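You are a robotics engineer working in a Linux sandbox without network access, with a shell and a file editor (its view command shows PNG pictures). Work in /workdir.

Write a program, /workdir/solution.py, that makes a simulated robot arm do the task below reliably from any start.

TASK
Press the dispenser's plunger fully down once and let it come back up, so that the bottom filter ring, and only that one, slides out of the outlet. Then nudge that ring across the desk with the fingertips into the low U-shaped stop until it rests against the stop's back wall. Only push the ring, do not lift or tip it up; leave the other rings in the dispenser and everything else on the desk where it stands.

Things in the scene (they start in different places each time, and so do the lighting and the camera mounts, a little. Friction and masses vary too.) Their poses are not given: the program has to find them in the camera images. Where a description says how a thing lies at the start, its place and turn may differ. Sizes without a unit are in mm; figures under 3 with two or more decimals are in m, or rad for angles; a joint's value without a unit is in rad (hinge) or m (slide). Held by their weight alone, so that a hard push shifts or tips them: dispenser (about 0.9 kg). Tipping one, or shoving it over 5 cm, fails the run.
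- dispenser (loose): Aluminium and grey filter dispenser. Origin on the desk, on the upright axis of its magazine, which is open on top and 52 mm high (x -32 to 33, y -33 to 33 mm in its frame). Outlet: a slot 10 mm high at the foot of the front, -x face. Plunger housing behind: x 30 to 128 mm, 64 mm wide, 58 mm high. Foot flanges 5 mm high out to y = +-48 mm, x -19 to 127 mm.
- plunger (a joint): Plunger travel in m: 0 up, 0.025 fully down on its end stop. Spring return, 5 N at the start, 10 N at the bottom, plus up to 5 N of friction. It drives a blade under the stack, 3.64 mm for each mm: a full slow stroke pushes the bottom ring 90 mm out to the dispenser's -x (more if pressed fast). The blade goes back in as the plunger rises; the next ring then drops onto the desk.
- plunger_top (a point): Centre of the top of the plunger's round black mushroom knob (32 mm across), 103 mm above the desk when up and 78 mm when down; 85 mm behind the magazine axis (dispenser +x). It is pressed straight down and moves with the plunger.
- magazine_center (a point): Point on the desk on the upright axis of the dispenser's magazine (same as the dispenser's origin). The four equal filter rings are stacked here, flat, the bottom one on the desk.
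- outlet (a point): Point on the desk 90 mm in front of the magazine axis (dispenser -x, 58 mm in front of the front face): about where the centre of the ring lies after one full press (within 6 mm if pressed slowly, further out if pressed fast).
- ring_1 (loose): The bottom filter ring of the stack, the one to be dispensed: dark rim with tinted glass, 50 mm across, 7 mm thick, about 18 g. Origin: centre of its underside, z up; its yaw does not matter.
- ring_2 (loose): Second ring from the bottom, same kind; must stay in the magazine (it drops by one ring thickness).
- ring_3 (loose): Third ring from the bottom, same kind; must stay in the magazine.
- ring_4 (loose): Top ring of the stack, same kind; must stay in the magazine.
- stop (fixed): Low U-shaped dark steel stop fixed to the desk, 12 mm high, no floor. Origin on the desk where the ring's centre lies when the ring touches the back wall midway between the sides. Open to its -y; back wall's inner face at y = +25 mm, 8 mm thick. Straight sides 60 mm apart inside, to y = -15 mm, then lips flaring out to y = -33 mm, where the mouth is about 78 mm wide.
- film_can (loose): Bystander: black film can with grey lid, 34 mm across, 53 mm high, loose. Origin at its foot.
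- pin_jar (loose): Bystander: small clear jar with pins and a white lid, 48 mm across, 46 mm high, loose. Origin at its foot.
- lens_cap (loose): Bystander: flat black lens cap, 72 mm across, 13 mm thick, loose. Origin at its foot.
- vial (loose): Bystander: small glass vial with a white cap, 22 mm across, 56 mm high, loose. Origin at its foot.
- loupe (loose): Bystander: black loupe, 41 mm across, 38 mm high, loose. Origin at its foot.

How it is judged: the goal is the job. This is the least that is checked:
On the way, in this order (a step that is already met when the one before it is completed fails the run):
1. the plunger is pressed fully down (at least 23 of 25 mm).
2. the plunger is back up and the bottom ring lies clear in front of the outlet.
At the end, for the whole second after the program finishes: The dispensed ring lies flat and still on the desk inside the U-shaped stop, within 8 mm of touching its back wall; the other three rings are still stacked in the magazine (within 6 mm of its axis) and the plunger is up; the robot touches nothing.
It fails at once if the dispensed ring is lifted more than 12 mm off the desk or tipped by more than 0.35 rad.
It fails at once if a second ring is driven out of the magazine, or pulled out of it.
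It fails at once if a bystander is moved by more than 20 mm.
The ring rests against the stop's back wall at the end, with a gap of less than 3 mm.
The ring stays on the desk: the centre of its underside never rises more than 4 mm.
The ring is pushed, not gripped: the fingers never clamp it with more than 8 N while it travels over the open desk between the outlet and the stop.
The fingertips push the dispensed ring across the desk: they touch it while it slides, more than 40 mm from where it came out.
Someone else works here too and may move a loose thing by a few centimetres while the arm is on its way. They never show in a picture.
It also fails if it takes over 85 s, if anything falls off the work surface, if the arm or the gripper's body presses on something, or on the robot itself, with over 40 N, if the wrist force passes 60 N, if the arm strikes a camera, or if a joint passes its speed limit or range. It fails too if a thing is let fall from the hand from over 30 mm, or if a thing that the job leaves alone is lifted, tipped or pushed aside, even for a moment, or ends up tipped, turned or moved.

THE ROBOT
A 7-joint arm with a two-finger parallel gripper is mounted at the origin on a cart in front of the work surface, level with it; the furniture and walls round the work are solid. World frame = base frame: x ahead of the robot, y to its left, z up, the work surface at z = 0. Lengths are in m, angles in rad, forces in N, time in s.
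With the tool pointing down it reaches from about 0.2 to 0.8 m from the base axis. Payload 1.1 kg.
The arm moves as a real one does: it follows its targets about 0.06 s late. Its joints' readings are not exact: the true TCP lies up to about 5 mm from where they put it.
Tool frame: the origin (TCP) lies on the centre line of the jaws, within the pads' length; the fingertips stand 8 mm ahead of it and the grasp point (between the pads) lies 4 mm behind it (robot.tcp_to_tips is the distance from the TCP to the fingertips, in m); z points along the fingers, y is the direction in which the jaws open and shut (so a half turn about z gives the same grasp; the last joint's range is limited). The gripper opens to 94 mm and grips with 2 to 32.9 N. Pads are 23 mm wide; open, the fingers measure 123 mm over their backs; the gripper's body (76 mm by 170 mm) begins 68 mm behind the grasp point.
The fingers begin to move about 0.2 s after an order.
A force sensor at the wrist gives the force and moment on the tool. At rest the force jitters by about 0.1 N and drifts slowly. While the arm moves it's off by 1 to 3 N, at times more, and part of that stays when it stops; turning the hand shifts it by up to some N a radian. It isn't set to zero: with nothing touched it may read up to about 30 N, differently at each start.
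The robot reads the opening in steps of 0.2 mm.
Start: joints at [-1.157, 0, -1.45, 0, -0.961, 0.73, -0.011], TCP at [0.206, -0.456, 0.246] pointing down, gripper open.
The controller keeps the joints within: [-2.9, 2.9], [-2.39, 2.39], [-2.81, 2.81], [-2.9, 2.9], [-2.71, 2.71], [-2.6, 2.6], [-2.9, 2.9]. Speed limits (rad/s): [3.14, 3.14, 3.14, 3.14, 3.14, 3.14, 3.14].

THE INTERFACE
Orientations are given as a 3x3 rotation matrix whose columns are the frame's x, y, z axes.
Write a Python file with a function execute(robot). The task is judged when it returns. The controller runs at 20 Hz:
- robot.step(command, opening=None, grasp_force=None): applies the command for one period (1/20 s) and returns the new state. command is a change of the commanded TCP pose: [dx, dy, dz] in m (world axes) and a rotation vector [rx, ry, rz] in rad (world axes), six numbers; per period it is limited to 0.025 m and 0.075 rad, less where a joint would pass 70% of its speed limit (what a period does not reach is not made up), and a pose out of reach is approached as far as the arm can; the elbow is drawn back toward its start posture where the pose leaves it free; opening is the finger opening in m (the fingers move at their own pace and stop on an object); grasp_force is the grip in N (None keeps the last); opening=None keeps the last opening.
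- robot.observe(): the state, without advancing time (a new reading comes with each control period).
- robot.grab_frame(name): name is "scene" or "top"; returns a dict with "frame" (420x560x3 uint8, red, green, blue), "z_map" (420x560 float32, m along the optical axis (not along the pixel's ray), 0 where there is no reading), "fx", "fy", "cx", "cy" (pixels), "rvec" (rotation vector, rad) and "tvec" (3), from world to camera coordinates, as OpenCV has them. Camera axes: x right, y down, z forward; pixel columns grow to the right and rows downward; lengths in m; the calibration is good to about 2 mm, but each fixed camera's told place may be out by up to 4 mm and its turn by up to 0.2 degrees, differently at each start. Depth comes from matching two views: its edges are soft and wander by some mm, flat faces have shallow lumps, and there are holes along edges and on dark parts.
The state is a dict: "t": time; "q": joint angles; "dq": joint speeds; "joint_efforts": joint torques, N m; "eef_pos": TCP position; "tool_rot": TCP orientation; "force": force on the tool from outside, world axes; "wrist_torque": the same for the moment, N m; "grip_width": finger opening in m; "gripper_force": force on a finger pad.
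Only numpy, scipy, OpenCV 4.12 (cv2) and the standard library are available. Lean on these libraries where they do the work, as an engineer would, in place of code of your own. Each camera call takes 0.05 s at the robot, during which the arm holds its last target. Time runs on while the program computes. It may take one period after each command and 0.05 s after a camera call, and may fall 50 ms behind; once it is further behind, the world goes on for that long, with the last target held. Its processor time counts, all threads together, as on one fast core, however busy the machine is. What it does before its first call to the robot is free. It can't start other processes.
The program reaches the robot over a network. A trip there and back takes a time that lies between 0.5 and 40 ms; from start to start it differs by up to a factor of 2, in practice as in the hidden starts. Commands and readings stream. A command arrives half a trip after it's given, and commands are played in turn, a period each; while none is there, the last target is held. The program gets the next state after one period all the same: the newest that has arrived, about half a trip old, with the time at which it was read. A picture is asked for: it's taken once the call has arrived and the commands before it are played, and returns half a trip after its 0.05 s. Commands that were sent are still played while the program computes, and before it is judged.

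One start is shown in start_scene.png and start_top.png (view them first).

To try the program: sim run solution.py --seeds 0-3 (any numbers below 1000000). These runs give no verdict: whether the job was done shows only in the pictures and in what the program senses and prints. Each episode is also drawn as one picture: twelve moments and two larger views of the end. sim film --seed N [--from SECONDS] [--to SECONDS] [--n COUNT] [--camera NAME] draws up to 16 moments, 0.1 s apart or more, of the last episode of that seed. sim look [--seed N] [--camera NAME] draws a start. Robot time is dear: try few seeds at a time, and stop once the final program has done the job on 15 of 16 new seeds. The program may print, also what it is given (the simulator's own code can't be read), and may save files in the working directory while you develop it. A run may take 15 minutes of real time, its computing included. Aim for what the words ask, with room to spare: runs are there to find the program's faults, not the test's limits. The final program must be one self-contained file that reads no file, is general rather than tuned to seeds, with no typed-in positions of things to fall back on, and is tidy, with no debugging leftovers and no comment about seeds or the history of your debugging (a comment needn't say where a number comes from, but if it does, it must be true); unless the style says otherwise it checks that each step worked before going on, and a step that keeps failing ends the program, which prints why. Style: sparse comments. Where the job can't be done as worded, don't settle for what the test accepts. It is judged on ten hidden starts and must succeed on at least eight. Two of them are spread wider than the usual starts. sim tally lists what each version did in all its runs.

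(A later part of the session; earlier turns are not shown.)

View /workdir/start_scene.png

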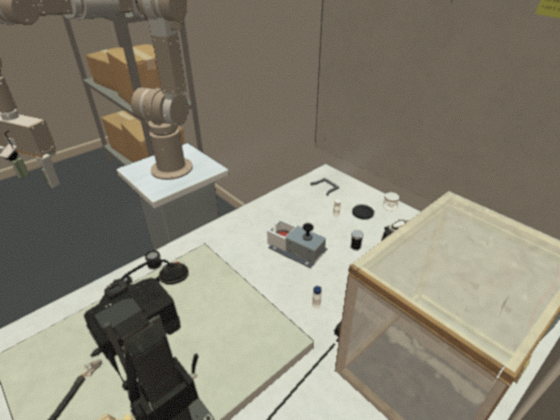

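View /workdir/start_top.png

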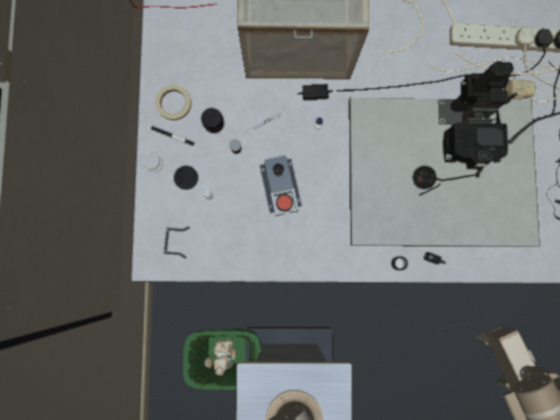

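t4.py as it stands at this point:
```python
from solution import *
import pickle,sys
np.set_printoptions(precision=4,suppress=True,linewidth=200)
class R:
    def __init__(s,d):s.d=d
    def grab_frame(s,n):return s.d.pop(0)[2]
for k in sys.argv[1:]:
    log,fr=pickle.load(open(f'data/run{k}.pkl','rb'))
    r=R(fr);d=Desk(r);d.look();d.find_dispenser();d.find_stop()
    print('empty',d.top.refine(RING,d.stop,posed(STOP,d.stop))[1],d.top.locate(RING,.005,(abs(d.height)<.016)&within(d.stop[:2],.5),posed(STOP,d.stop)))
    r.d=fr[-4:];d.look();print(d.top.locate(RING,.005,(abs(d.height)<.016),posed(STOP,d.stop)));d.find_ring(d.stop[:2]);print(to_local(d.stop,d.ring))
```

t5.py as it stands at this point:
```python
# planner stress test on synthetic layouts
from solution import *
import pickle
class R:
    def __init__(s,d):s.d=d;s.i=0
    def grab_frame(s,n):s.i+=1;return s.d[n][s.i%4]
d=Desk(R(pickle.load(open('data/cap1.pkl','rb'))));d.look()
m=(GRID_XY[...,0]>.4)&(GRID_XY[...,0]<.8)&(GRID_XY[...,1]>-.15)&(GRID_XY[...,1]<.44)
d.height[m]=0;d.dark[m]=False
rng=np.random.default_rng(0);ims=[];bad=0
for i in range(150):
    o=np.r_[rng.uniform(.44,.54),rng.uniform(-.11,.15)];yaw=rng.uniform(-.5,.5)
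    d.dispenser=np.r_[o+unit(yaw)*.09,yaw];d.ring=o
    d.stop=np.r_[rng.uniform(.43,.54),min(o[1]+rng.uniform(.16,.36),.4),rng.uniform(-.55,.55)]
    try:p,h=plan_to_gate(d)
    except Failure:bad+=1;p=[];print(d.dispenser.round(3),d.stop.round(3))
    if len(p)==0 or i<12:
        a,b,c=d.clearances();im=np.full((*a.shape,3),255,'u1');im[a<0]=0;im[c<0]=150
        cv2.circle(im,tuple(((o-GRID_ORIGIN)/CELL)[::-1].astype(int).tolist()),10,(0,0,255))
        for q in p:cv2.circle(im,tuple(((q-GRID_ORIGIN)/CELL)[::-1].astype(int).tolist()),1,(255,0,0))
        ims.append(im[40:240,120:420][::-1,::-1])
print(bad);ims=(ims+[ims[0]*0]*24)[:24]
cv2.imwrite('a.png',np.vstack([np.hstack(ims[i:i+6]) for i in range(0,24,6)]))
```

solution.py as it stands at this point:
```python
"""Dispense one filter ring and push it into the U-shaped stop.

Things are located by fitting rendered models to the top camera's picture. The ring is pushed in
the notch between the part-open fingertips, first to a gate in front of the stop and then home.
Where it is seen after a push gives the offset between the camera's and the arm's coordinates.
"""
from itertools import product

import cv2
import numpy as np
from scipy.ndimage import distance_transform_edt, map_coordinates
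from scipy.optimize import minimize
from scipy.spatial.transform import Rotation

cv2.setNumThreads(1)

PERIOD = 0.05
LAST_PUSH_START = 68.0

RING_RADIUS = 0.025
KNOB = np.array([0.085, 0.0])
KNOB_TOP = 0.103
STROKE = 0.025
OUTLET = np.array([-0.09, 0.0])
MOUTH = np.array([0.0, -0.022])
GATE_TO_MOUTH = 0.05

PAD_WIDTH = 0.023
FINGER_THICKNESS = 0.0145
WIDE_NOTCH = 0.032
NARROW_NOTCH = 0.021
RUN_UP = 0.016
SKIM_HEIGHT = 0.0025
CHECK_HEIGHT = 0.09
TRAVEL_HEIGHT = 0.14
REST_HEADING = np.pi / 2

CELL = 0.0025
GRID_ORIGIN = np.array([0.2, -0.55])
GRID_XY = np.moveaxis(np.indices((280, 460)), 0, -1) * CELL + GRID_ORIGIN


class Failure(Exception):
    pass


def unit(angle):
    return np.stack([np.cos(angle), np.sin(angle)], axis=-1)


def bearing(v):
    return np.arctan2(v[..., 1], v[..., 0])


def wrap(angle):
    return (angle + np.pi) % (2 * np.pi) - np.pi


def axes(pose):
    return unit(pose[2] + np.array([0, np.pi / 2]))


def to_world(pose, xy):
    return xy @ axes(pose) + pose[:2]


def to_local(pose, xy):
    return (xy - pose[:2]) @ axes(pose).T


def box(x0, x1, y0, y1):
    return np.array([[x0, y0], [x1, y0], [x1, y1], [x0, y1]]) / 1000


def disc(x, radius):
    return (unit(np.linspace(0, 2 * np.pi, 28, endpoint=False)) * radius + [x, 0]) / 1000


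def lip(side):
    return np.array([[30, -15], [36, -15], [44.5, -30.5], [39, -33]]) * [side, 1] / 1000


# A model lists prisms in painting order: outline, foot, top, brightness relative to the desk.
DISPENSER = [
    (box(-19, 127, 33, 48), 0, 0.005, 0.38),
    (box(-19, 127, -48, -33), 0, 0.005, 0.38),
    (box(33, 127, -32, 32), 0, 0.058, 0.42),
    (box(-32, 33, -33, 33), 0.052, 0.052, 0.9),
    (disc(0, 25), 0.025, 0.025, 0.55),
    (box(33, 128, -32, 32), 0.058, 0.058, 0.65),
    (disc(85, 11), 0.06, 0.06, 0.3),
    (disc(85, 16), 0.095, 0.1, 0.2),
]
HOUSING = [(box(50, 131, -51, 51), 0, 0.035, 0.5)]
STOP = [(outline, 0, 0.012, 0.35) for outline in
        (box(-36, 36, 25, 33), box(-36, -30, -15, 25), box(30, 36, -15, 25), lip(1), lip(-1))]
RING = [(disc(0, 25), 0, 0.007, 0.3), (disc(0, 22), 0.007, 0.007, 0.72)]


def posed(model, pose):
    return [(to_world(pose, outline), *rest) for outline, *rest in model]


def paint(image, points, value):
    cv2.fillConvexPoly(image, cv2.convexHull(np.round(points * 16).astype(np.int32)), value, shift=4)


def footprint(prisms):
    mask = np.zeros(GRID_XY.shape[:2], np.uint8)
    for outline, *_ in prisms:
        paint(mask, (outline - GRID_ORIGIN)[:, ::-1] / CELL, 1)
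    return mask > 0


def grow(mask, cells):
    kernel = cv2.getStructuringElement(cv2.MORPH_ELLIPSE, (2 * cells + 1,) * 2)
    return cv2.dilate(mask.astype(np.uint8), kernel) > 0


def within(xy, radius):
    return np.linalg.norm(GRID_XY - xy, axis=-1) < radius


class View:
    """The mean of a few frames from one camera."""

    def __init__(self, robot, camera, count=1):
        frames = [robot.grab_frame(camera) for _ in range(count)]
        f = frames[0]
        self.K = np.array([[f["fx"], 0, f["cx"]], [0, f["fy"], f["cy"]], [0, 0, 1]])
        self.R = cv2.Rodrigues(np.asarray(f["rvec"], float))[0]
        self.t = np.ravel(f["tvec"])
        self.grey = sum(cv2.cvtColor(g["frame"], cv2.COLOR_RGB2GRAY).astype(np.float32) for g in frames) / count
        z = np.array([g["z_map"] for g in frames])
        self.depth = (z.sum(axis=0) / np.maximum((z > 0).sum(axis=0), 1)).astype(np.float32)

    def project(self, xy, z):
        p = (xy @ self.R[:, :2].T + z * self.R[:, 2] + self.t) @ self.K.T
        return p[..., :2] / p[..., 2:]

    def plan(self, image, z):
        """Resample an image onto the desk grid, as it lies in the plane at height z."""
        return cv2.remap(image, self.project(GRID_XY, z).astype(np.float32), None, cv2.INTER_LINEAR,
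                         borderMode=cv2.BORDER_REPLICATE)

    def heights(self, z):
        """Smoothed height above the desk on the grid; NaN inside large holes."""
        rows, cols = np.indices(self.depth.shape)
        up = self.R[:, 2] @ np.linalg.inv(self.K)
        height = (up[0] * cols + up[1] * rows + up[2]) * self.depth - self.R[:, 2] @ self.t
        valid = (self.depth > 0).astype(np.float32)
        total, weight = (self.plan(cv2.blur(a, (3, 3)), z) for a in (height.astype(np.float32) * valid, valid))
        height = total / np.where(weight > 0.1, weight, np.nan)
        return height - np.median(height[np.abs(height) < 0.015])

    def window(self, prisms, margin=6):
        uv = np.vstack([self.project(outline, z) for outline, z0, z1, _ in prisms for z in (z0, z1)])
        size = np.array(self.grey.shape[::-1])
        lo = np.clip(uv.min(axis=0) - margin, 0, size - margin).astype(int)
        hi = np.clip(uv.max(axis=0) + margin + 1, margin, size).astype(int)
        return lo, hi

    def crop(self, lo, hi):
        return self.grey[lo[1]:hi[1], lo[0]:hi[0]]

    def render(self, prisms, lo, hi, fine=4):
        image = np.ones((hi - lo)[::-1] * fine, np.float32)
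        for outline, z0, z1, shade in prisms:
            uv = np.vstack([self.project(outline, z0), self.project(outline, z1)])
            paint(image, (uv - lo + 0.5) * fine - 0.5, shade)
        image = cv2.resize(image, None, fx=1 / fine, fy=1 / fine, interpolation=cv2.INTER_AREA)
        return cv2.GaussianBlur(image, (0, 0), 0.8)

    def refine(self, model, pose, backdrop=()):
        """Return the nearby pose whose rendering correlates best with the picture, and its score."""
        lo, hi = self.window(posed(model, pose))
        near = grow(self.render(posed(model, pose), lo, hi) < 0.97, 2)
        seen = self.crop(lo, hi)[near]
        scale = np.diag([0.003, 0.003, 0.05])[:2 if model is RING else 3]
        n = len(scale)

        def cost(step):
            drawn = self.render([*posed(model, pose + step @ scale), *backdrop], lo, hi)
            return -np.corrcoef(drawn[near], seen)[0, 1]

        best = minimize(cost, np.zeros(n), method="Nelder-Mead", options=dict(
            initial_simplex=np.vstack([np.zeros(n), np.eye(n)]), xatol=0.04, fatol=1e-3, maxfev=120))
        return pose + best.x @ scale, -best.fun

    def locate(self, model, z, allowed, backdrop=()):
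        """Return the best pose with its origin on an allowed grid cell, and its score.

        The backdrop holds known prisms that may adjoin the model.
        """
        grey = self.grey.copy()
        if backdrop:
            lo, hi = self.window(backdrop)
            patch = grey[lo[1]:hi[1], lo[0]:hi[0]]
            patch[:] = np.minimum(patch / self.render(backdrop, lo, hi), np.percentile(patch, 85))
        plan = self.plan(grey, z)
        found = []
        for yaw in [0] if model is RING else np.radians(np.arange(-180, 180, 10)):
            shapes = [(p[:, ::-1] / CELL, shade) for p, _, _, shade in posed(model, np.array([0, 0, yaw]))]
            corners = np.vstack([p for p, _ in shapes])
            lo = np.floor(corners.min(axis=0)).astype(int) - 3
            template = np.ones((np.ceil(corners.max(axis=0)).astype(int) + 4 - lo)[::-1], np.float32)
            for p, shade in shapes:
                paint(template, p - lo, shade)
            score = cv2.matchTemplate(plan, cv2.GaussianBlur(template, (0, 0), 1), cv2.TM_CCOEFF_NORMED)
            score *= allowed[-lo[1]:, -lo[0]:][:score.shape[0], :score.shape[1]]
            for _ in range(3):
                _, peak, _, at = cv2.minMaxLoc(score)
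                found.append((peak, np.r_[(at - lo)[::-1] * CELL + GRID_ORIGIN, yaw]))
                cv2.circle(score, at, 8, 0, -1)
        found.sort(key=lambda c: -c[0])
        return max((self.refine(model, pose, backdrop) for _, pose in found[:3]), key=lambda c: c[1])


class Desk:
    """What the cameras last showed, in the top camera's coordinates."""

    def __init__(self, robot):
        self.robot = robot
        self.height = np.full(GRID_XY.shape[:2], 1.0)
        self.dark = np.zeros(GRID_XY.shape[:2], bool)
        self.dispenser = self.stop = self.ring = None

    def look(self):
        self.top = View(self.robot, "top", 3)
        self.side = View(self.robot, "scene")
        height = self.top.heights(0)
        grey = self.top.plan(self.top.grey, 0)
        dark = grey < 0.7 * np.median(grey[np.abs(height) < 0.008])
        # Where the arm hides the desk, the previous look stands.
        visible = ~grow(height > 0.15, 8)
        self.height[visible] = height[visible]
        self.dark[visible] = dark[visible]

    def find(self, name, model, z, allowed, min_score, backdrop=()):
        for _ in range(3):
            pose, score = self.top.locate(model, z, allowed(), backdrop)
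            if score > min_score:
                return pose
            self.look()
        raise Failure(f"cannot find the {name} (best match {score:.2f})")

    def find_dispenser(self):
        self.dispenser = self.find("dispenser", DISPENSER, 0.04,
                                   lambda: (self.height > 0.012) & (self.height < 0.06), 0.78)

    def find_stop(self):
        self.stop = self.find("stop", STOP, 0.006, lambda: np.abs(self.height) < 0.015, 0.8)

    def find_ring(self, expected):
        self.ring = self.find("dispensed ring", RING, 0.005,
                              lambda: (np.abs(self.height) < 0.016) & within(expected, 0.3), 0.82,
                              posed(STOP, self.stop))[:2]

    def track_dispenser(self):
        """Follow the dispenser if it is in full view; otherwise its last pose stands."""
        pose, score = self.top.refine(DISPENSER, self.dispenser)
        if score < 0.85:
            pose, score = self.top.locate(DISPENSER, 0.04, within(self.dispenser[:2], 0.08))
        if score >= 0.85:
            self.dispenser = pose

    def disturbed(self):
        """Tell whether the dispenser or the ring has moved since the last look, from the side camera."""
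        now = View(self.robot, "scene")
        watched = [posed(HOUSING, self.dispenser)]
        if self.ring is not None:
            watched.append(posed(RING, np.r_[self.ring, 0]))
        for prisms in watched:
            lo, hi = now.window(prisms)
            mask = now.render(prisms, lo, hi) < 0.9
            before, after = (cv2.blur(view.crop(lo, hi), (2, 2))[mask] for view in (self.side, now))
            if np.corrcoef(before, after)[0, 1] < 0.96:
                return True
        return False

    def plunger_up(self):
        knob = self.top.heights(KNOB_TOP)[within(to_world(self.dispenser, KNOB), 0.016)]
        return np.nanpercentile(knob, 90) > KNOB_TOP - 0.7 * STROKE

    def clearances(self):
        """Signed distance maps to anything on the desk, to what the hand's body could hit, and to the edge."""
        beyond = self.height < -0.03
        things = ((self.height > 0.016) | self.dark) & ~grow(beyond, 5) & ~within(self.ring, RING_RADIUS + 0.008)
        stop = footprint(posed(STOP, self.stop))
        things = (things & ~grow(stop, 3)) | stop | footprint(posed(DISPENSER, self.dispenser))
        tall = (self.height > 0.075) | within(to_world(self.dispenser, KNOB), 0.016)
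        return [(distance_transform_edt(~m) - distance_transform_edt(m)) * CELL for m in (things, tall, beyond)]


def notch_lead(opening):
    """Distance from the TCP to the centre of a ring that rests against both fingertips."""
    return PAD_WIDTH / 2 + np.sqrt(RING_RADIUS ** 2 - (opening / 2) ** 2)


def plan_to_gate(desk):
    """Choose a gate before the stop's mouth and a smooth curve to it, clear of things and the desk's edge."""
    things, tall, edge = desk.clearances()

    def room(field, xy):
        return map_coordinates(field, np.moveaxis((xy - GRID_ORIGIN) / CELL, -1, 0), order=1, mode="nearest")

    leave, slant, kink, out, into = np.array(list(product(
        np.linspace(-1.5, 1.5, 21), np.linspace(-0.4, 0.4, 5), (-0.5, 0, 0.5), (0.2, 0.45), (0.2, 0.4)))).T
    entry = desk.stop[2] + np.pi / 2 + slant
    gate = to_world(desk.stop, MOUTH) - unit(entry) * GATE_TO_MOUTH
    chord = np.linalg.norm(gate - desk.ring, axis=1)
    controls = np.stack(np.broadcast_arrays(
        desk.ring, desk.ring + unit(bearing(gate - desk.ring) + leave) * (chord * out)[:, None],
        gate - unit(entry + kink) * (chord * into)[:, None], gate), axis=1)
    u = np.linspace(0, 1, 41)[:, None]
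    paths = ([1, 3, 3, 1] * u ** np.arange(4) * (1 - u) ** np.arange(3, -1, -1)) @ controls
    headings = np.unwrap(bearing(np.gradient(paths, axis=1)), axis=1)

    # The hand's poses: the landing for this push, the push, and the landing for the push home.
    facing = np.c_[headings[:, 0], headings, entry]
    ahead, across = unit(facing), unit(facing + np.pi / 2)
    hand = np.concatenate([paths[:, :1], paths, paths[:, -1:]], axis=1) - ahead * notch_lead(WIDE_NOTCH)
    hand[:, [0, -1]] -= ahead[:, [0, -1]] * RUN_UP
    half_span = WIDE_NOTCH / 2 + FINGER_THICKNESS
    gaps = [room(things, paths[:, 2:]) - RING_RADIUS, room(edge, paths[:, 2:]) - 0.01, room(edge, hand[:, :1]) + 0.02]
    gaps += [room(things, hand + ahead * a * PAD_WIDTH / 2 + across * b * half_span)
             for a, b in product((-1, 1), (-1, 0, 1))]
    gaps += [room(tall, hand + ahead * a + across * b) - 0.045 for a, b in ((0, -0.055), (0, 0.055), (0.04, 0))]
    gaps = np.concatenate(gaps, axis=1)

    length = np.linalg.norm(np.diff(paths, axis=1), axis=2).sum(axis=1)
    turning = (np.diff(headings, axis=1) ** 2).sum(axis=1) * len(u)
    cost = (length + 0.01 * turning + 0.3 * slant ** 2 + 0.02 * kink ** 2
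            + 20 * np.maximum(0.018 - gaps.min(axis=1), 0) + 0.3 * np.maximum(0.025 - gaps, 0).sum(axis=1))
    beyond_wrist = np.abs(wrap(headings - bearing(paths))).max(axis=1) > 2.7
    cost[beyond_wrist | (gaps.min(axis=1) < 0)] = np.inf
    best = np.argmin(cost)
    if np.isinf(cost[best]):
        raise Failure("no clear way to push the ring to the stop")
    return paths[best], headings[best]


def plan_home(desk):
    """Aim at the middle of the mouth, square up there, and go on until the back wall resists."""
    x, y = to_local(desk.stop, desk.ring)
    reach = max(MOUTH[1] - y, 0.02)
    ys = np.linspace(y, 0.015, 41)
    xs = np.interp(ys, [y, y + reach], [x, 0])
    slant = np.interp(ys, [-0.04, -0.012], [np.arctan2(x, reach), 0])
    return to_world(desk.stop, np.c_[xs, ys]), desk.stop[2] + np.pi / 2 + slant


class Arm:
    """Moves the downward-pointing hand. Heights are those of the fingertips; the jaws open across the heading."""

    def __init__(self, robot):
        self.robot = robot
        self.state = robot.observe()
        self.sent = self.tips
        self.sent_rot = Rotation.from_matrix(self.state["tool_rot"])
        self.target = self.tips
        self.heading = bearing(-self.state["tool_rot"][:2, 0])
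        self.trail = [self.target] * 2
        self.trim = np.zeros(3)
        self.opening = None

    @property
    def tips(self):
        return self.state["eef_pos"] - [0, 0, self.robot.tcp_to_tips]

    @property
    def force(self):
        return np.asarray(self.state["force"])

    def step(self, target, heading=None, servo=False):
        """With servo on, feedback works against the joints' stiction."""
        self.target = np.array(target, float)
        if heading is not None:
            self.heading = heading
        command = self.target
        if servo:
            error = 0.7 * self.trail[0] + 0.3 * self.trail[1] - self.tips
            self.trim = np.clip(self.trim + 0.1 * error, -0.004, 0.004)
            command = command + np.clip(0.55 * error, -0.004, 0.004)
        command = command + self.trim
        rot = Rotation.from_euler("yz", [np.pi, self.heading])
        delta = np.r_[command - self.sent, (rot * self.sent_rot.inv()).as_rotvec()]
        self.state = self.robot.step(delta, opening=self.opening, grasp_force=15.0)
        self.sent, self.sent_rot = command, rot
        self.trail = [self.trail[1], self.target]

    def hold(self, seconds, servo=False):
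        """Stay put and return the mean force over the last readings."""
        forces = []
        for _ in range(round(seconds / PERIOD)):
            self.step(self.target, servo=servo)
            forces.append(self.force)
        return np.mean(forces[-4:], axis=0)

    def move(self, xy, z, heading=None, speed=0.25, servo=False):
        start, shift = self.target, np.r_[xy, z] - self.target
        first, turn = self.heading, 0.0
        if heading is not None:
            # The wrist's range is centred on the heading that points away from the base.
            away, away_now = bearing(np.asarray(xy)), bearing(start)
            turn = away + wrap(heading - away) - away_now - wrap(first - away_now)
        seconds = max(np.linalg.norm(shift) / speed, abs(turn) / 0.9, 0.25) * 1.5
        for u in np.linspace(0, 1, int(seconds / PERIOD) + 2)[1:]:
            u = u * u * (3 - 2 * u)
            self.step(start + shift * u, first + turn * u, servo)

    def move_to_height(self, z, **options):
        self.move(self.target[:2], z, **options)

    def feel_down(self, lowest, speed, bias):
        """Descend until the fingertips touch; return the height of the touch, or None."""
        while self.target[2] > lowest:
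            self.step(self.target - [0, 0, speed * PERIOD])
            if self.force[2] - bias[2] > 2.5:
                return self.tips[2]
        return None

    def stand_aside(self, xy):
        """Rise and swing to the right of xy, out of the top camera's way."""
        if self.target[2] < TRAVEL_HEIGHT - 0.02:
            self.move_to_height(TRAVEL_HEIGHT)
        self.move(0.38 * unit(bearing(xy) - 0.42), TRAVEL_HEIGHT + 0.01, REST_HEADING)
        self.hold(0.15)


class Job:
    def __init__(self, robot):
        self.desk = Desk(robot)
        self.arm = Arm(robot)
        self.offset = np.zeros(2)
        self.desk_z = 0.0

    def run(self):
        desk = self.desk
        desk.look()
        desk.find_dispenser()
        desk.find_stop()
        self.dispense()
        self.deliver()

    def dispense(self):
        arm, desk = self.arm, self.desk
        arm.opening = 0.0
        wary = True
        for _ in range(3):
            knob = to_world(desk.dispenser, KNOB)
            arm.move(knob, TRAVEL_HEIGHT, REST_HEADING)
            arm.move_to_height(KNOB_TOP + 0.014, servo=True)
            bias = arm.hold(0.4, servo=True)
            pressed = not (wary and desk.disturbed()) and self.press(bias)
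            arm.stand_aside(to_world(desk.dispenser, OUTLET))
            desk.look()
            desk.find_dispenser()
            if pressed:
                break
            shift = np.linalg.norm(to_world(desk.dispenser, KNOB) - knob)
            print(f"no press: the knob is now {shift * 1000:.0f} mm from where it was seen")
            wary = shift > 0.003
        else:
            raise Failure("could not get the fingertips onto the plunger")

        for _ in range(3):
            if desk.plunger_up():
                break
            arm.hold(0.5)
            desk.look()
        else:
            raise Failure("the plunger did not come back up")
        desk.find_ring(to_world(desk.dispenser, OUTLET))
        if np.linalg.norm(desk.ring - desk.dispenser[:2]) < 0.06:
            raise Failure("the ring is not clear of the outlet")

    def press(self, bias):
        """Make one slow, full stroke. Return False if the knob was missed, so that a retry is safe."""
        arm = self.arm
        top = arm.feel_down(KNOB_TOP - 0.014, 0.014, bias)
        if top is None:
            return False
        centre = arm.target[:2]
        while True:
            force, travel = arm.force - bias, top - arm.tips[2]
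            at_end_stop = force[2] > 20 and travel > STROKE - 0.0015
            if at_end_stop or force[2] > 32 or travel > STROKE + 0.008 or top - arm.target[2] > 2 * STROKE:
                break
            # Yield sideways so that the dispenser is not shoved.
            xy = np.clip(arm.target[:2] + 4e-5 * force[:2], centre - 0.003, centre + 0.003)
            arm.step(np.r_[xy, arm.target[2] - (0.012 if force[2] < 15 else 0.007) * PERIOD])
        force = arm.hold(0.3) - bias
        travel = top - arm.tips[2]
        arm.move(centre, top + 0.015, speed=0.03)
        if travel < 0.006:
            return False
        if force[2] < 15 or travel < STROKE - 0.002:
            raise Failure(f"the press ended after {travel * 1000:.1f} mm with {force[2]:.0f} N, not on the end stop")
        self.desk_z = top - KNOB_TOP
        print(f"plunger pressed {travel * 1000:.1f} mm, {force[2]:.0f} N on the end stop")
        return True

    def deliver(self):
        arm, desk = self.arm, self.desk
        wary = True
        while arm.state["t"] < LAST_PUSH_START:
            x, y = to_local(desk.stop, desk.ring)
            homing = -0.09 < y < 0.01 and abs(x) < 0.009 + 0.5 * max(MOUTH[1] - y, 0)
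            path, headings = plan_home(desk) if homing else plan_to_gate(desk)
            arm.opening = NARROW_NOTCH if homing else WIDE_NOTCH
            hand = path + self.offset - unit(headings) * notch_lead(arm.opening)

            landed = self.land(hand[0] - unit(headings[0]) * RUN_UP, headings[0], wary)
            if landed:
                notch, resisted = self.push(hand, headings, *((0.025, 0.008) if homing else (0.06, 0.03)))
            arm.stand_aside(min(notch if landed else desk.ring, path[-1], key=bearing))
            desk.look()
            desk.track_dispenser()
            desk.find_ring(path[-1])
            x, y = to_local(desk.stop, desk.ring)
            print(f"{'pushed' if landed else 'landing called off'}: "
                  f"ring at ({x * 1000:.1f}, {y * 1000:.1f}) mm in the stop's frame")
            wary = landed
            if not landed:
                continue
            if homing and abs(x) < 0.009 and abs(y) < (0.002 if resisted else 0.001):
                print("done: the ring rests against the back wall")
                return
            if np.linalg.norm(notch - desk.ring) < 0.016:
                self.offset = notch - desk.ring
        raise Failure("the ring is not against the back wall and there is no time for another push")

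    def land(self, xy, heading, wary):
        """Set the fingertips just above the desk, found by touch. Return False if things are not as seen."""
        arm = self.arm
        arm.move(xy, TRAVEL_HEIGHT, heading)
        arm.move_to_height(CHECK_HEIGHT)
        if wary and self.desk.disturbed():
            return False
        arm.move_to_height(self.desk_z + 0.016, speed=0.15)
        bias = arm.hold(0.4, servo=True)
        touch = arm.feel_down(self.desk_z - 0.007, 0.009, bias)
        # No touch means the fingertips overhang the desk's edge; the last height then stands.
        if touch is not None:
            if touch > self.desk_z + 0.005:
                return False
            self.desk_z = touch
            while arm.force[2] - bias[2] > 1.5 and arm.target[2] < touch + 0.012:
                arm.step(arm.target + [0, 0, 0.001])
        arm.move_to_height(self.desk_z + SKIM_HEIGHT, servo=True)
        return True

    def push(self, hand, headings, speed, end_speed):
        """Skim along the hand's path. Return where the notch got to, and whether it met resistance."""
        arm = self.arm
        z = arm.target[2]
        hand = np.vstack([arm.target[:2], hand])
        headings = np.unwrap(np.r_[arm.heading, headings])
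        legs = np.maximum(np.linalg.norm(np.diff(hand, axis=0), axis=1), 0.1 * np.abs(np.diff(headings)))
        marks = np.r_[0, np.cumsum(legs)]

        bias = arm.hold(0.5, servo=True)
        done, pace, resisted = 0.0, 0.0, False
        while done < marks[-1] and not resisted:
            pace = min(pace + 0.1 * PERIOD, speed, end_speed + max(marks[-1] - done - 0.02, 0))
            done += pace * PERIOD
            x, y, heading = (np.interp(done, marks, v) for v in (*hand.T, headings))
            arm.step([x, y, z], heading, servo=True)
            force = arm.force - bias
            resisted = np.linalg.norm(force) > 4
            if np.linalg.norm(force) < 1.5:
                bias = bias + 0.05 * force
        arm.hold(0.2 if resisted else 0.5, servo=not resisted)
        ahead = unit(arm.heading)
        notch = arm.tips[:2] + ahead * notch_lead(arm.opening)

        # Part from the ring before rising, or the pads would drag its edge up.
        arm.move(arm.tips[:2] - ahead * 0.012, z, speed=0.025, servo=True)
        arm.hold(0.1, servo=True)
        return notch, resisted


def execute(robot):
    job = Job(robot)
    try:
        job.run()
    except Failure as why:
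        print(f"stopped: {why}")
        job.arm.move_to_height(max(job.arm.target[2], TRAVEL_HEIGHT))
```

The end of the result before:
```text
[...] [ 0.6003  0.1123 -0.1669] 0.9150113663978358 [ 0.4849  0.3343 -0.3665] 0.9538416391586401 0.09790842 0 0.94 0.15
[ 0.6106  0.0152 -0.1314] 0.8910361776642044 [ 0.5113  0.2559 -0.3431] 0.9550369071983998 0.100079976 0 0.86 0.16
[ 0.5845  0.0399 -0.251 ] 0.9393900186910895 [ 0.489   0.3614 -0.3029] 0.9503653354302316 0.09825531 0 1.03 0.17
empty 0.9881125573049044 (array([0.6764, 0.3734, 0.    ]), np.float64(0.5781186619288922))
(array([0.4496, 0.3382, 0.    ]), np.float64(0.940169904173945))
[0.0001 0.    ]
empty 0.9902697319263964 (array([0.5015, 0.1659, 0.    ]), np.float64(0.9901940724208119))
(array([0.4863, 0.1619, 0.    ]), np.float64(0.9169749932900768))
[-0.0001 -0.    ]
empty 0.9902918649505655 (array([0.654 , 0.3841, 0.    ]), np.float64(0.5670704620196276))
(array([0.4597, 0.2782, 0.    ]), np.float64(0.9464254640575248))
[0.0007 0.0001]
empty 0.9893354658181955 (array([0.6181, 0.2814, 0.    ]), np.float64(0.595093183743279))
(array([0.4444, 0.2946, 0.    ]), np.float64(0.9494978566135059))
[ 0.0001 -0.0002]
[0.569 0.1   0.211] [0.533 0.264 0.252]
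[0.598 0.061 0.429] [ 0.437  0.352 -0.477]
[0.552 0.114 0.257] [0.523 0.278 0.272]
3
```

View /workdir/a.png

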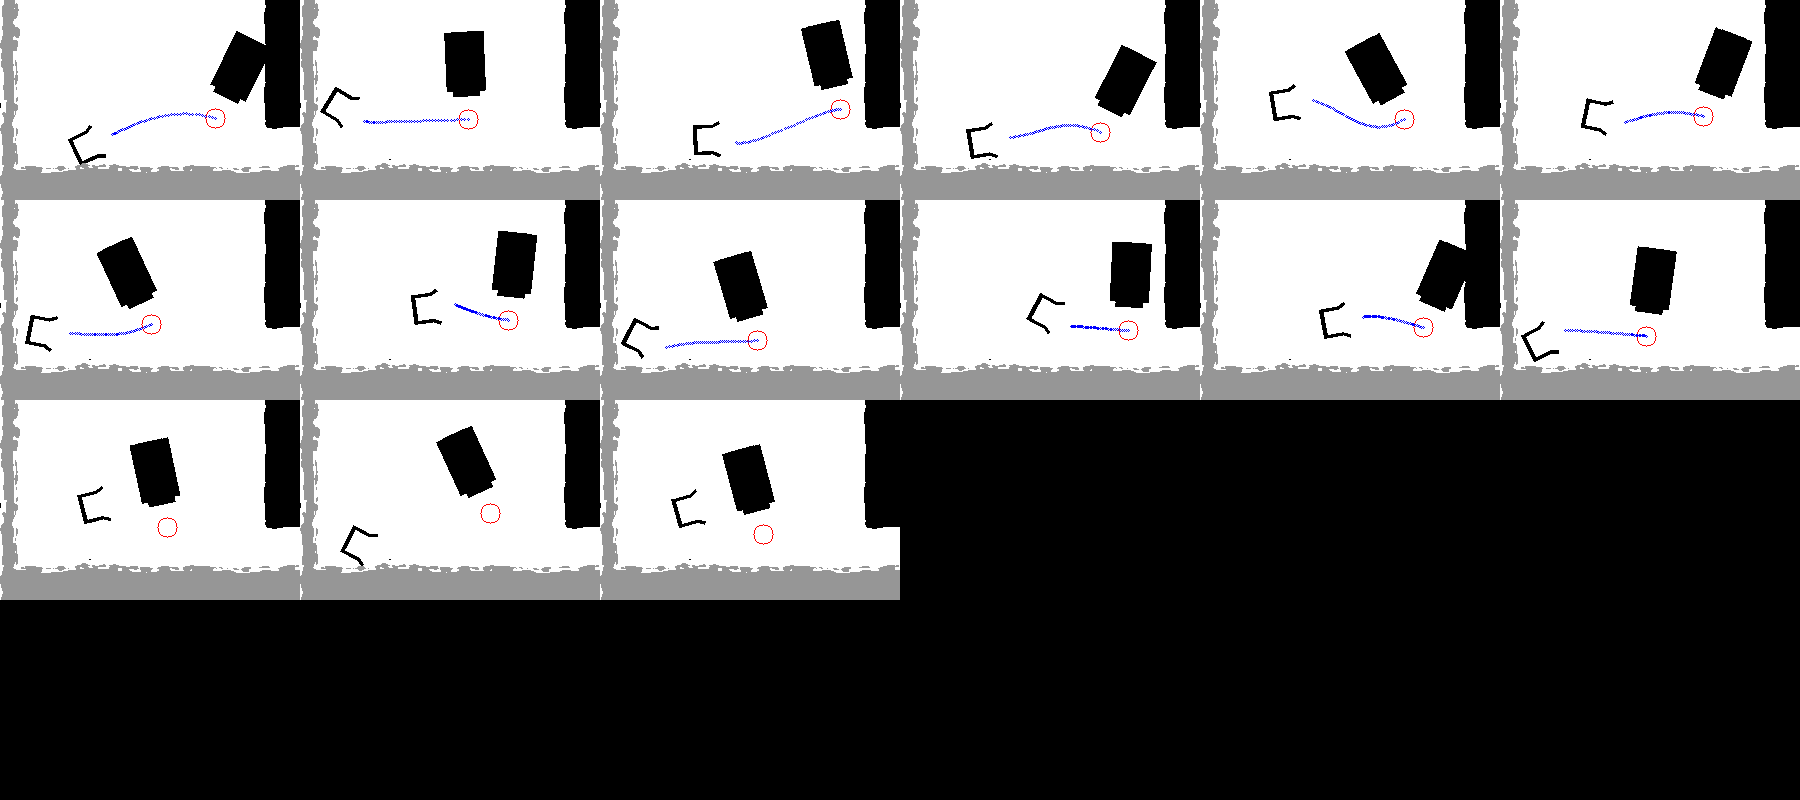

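```bash
cd /workdir; python3 - <<'E'
s=open('solution.py').read()
def rep(a,b):
    global s
    assert s.count(a)==1,a
    s=s.replace(a,b)
rep('method="Nelder-Mead", options','method="Nelder-Mead", bounds=[(-3, 3)] * n, options')
rep("""        things = ((self.height > 0.016) | self.dark) & ~grow(beyond, 5) & ~within(self.ring, RING_RADIUS + 0.008)
""","""        things = binary_opening((self.height > 0.016) | self.dark)
        things &= ~grow(beyond, 6) & ~within(self.ring, RING_RADIUS + 0.008)
""")
rep("import distance_transform_edt,","import binary_opening, distance_transform_edt,")
open('solution.py','w').write(s)
E
python3 t4.py 12086 3026 10420 298; python3 t5.py; sed -i "s/^_push=Job.push/_push=Job.push/" wrap.txt; cat solution.py wrap.txt > dev.py; sim run dev.py --seeds 4-11
```

```text
empty 0.7040524464960742 (array([0.6764, 0.3734, 0.    ]), np.float64(0.5781186619288922))
(array([0.4498, 0.3382, 0.    ]), np.float64(0.9412108635083413))
[ 0.0004 -0.0001]
empty 0.720304660387924 (array([0.4717, 0.2121, 0.    ]), np.float64(0.6241092037849835))
(array([0.4863, 0.1619, 0.    ]), np.float64(0.9169749932900768))
[-0.0001 -0.    ]
empty 0.7184851048753368 (array([0.654 , 0.3841, 0.    ]), np.float64(0.5670704620196276))
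(array([0.4597, 0.2782, 0.    ]), np.float64(0.947249897586733))
[0.0006 0.0003]
empty 0.712659743053439 (array([0.6181, 0.2814, 0.    ]), np.float64(0.595093183743279))
(array([0.4447, 0.2947, 0.    ]), np.float64(0.9504662038716434))
[ 0.0004 -0.0002]
[0.569 0.1   0.211] [0.533 0.264 0.252]
[0.552 0.114 0.257] [0.523 0.278 0.272]
2
seed 4: ran (46.94 s, 0.48 s of it while the program computed)
  peaks (forces smoothed over 0.04 s; joint_speed as a share of its limit): {'wrist_N': 21.9, 'joint_speed': 0.3}
  printed:
      locate 8 [ 0.5849  0.04   -0.2563] 0.941
      locate 5 [ 0.489   0.3615 -0.3003] 0.949
      corr 1.0
    plunger pressed 25.3 mm, 21 N on the end stop
      locate 8 [ 0.5845  0.0403 -0.26  ] 0.947
      locate 2 [0.5009 0.0618 0.    ] 0.965
      corr 1.0
      corr 0.999
      push (array([0.46722514, 0.29453864]), np.False_) offset [0. 0.] desk_z -0.002434152285753126 t 27.9167
      locate 2 [0.4645 0.2999 0.    ] 0.959
    pushed: ring at (-5.2, -66.1) mm in the stop's frame
      corr 1.0
      corr 0.999
      push (array([0.49210265, 0.35716213]), np.True_) offset [ 2.7 -5.4] desk_z -0.0025869360911089812 t 42.65
      locate 2 [0.4882 0.3618 0.    ] 0.946
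    pushed: ring at (-0.8, 0.0) mm in the stop's frame
    done: the ring rests against the back wall
      log 2565
seed 5: ran (45.49 s, 0.41 s of it while the program computed)
  peaks (forces smoothed over 0.04 s; joint_speed as a share of its limit): {'wrist_N': 22.79, 'joint_speed': 0.31}
  printed:
      locate 8 [ 0.6107  0.0147 -0.1261] 0.891
      locate 5 [ 0.5111  0.2561 -0.3475] 0.954
      corr 1.0
    plunger pressed 25.1 mm, 22 N on the end stop
      locate 8 [ 0.6106  0.015  -0.1307] 0.898
      locate 2 [0.5252 0.0263 0.    ] 0.939
      corr 1.0
      corr 0.999
      push (array([0.48588533, 0.18972227]), np.False_) offset [0. 0.] desk_z -0.002565473243007965 t 27.0833
      locate 2 [0.4863 0.192  0.    ] 0.949
    pushed: ring at (-1.5, -68.8) mm in the stop's frame
      corr 1.0
      corr 0.999
      push (array([0.51062542, 0.2544836 ]), np.True_) offset [-0.4 -2.2] desk_z -0.0024731204834433553 t 41.375
      locate 2 [0.5105 0.2559 0.    ] 0.952
    pushed: ring at (-0.6, -0.4) mm in the stop's frame
    done: the ring rests against the back wall
      log 1646
seed 6: ran (45.94 s, 0.53 s of it while the program computed)
  peaks (forces smoothed over 0.04 s; joint_speed as a share of its limit): {'wrist_N': 24.29, 'joint_speed': 0.19}
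  printed:
      locate 8 [ 0.5764 -0.0305 -0.0712] 0.926
      locate 5 [ 4.935e-01  2.531e-01 -2.000e-04] 0.95
      corr 0.999
    plunger pressed 25.2 mm, 24 N on the end stop
      locate 8 [ 0.5763 -0.0304 -0.0737] 0.93
      locate 2 [ 0.4896 -0.0241  0.    ] 0.965
      corr 0.999
      corr 0.999
      push (array([0.49355783, 0.18297578]), np.False_) offset [0. 0.] desk_z -0.002440595452560936 t 27.3583
      locate 2 [0.4924 0.1845 0.    ] 0.965
    pushed: ring at (-1.0, -68.7) mm in the stop's frame
      corr 0.999
      corr 0.999
      push (array([0.49447615, 0.25237078]), np.True_) offset [ 1.1 -1.5] desk_z -0.0025400847199445317 t 41.8167
      locate 2 [0.4935 0.2527 0.    ] 0.96
    pushed: ring at (0.1, -0.5) mm in the stop's frame
    done: the ring rests against the back wall
      log 1089
seed 7: ran (45.58 s, 0.4 s of it while the program computed)
  peaks (forces smoothed over 0.04 s; joint_speed as a share of its limit): {'wrist_N': 22.15, 'joint_speed': 0.24}
  printed:
      locate 8 [ 0.6007  0.1122 -0.165 ] 0.915
      locate 5 [ 0.4848  0.3341 -0.3627] 0.952
      corr 1.0
    plunger pressed 25.2 mm, 22 N on the end stop
      locate 8 [ 0.6002  0.1123 -0.1665] 0.921
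      locate 2 [0.515  0.1259 0.    ] 0.946
      corr 0.999
      corr 1.0
      push (array([0.46778506, 0.26531788]), np.False_) offset [0. 0.] desk_z -0.0025384529241906373 t 26.7667
      locate 2 [0.4655 0.2664 0.    ] 0.96
    pushed: ring at (5.9, -70.2) mm in the stop's frame
      corr 0.999
      corr 0.999
      push (array([0.48741145, 0.33419624]), np.True_) offset [ 2.3 -1.1] desk_z -0.00256846525424188 t 41.4083
      locate 2 [0.4836 0.3343 0.    ] 0.951
    pushed: ring at (-1.2, -0.3) mm in the stop's frame
    done: the ring rests against the back wall
      log 735
seed 8: ran (44.82 s, 0.43 s of it while the program computed)
  peaks (forces smoothed over 0.04 s; joint_speed as a share of its limit): {'wrist_N': 22.49, 'joint_speed': 0.22}
  printed:
      locate 8 [0.5553 0.0316 0.1743] 0.932
      locate 5 [ 0.5028  0.244  -0.1708] 0.946
      corr 0.999
    plunger pressed 25.1 mm, 22 N on the end stop
      locate 8 [0.555  0.0315 0.173 ] 0.935
      locate 2 [0.4692 0.0162 0.    ] 0.962
      corr 0.999
      corr 1.0
      push (array([0.49126061, 0.17470196]), np.False_) offset [0. 0.] desk_z -0.002368606121678194 t 26.45
      locate 2 [0.4901 0.1743 0.    ] 0.961
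    pushed: ring at (-0.7, -70.8) mm in the stop's frame
      corr 0.999
      corr 1.0
      push (array([0.5037732 , 0.24477753]), np.True_) offset [1.1 0.4] desk_z -0.002488785896800433 t 40.75
      locate 2 [0.5027 0.2436 0.    ] 0.955
    pushed: ring at (-0.1, -0.3) mm in the stop's frame
    done: the ring rests against the back wall
      log 6031
seed 9: ran (49.14 s, 0.53 s of it while the program computed)
  peaks (forces smoothed over 0.04 s; joint_speed as a share of its limit): {'wrist_N': 24.69, 'joint_speed': 0.21}
  printed:
      locate 8 [ 0.6387 -0.014   0.1659] 0.89
      locate 5 [0.516  0.3237 0.3951] 0.949
      corr 1.0
    plunger pressed 24.9 mm, 24 N on the end stop
      locate 8 [ 0.6385 -0.0142  0.1703] 0.897
      locate 2 [ 0.5535 -0.0281  0.    ] 0.964
      corr 1.0
      corr 0.999
      push (array([0.54386736, 0.25853704]), np.False_) offset [0. 0.] desk_z -0.0026988313618534323 t 29.6833
      locate 2 [0.5476 0.2618 0.    ] 0.966
    pushed: ring at (5.3, -69.3) mm in the stop's frame
      corr 1.0
      corr 1.0
      push (array([0.51262383, 0.32096355]), np.True_) offset [-3.7 -3.2] desk_z -0.0028911303266724456 t 44.8333
      locate 2 [0.5164 0.3234 0.    ] 0.948
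    pushed: ring at (0.3, -0.4) mm in the stop's frame
    done: the ring rests against the back wall
      log 5410
seed 10: ran (47.21 s, 0.37 s of it while the program computed)
  peaks (forces smoothed over 0.04 s; joint_speed as a share of its limit): {'wrist_N': 22.95, 'joint_speed': 0.2}
  printed:
      locate 8 [ 0.5872 -0.0219 -0.2102] 0.926
      locate 5 [0.4563 0.329  0.3752] 0.952
      corr 0.999
    plunger pressed 25.1 mm, 22 N on the end stop
      locate 8 [ 0.587  -0.0215 -0.2144] 0.934
      locate 2 [ 0.502  -0.0035  0.    ] 0.97
      corr 0.999
      corr 0.999
      push (array([0.48231583, 0.26357434]), np.False_) offset [0. 0.] desk_z -0.00246759728306427 t 28.3417
      locate 2 [0.4827 0.268  0.    ] 0.967
    pushed: ring at (2.2, -66.5) mm in the stop's frame
      corr 0.999
      corr 0.999
      push (array([0.45554315, 0.32526582]), np.True_) offset [-0.4 -4.4] desk_z -0.002678889212099419 t 43.1333
      locate 2 [0.4562 0.3288 0.    ] 0.926
    pushed: ring at (-0.2, -0.2) mm in the stop's frame
    done: the ring rests against the back wall
      log 7167
seed 11: ran (44.73 s, 0.62 s of it while the program computed)
  peaks (forces smoothed over 0.04 s; joint_speed as a share of its limit): {'wrist_N': 20.61, 'joint_speed': 0.37}
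  printed:
      locate 8 [ 0.4883  0.0961 -0.2856] 0.938
      locate 5 [ 0.4512  0.3671 -0.0251] 0.947
      corr 0.999
    plunger pressed 25.3 mm, 20 N on the end stop
      locate 8 [ 0.4882  0.096  -0.2832] 0.944
      locate 2 [0.4046 0.1199 0.    ] 0.935
      corr 0.999
      corr 0.999
      push (array([0.44983892, 0.29674794]), np.False_) offset [0. 0.] desk_z -0.0022346485565189218 t 25.9
      locate 2 [0.4434 0.2982 0.    ] 0.956
    pushed: ring at (-6.1, -69.1) mm in the stop's frame
      corr 0.999
      corr 0.999
      push (array([0.45772671, 0.36717978]), np.True_) offset [ 6.4 -1.5] desk_z -0.0025335569964719824 t 40.5167
      locate 2 [0.451  0.3672 0.    ] 0.904
    pushed: ring at (-0.2, 0.1) mm in the stop's frame
    done: the ring rests against the back wall
      log 4191
seed 4 drawn, picture: /workdir/pics/film_22_4.png
seed 5 drawn, picture: /workdir/pics/film_22_5.png
seed 6 drawn, picture: /workdir/pics/film_22_6.png
seed 7 drawn, picture: /workdir/pics/film_22_7.png
seed 8 drawn, picture: /workdir/pics/film_22_8.png
seed 9 drawn, picture: /workdir/pics/film_22_9.png
seed 10 drawn, picture: /workdir/pics/film_22_10.png
seed 11 drawn, picture: /workdir/pics/film_22_11.png
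8 run
```

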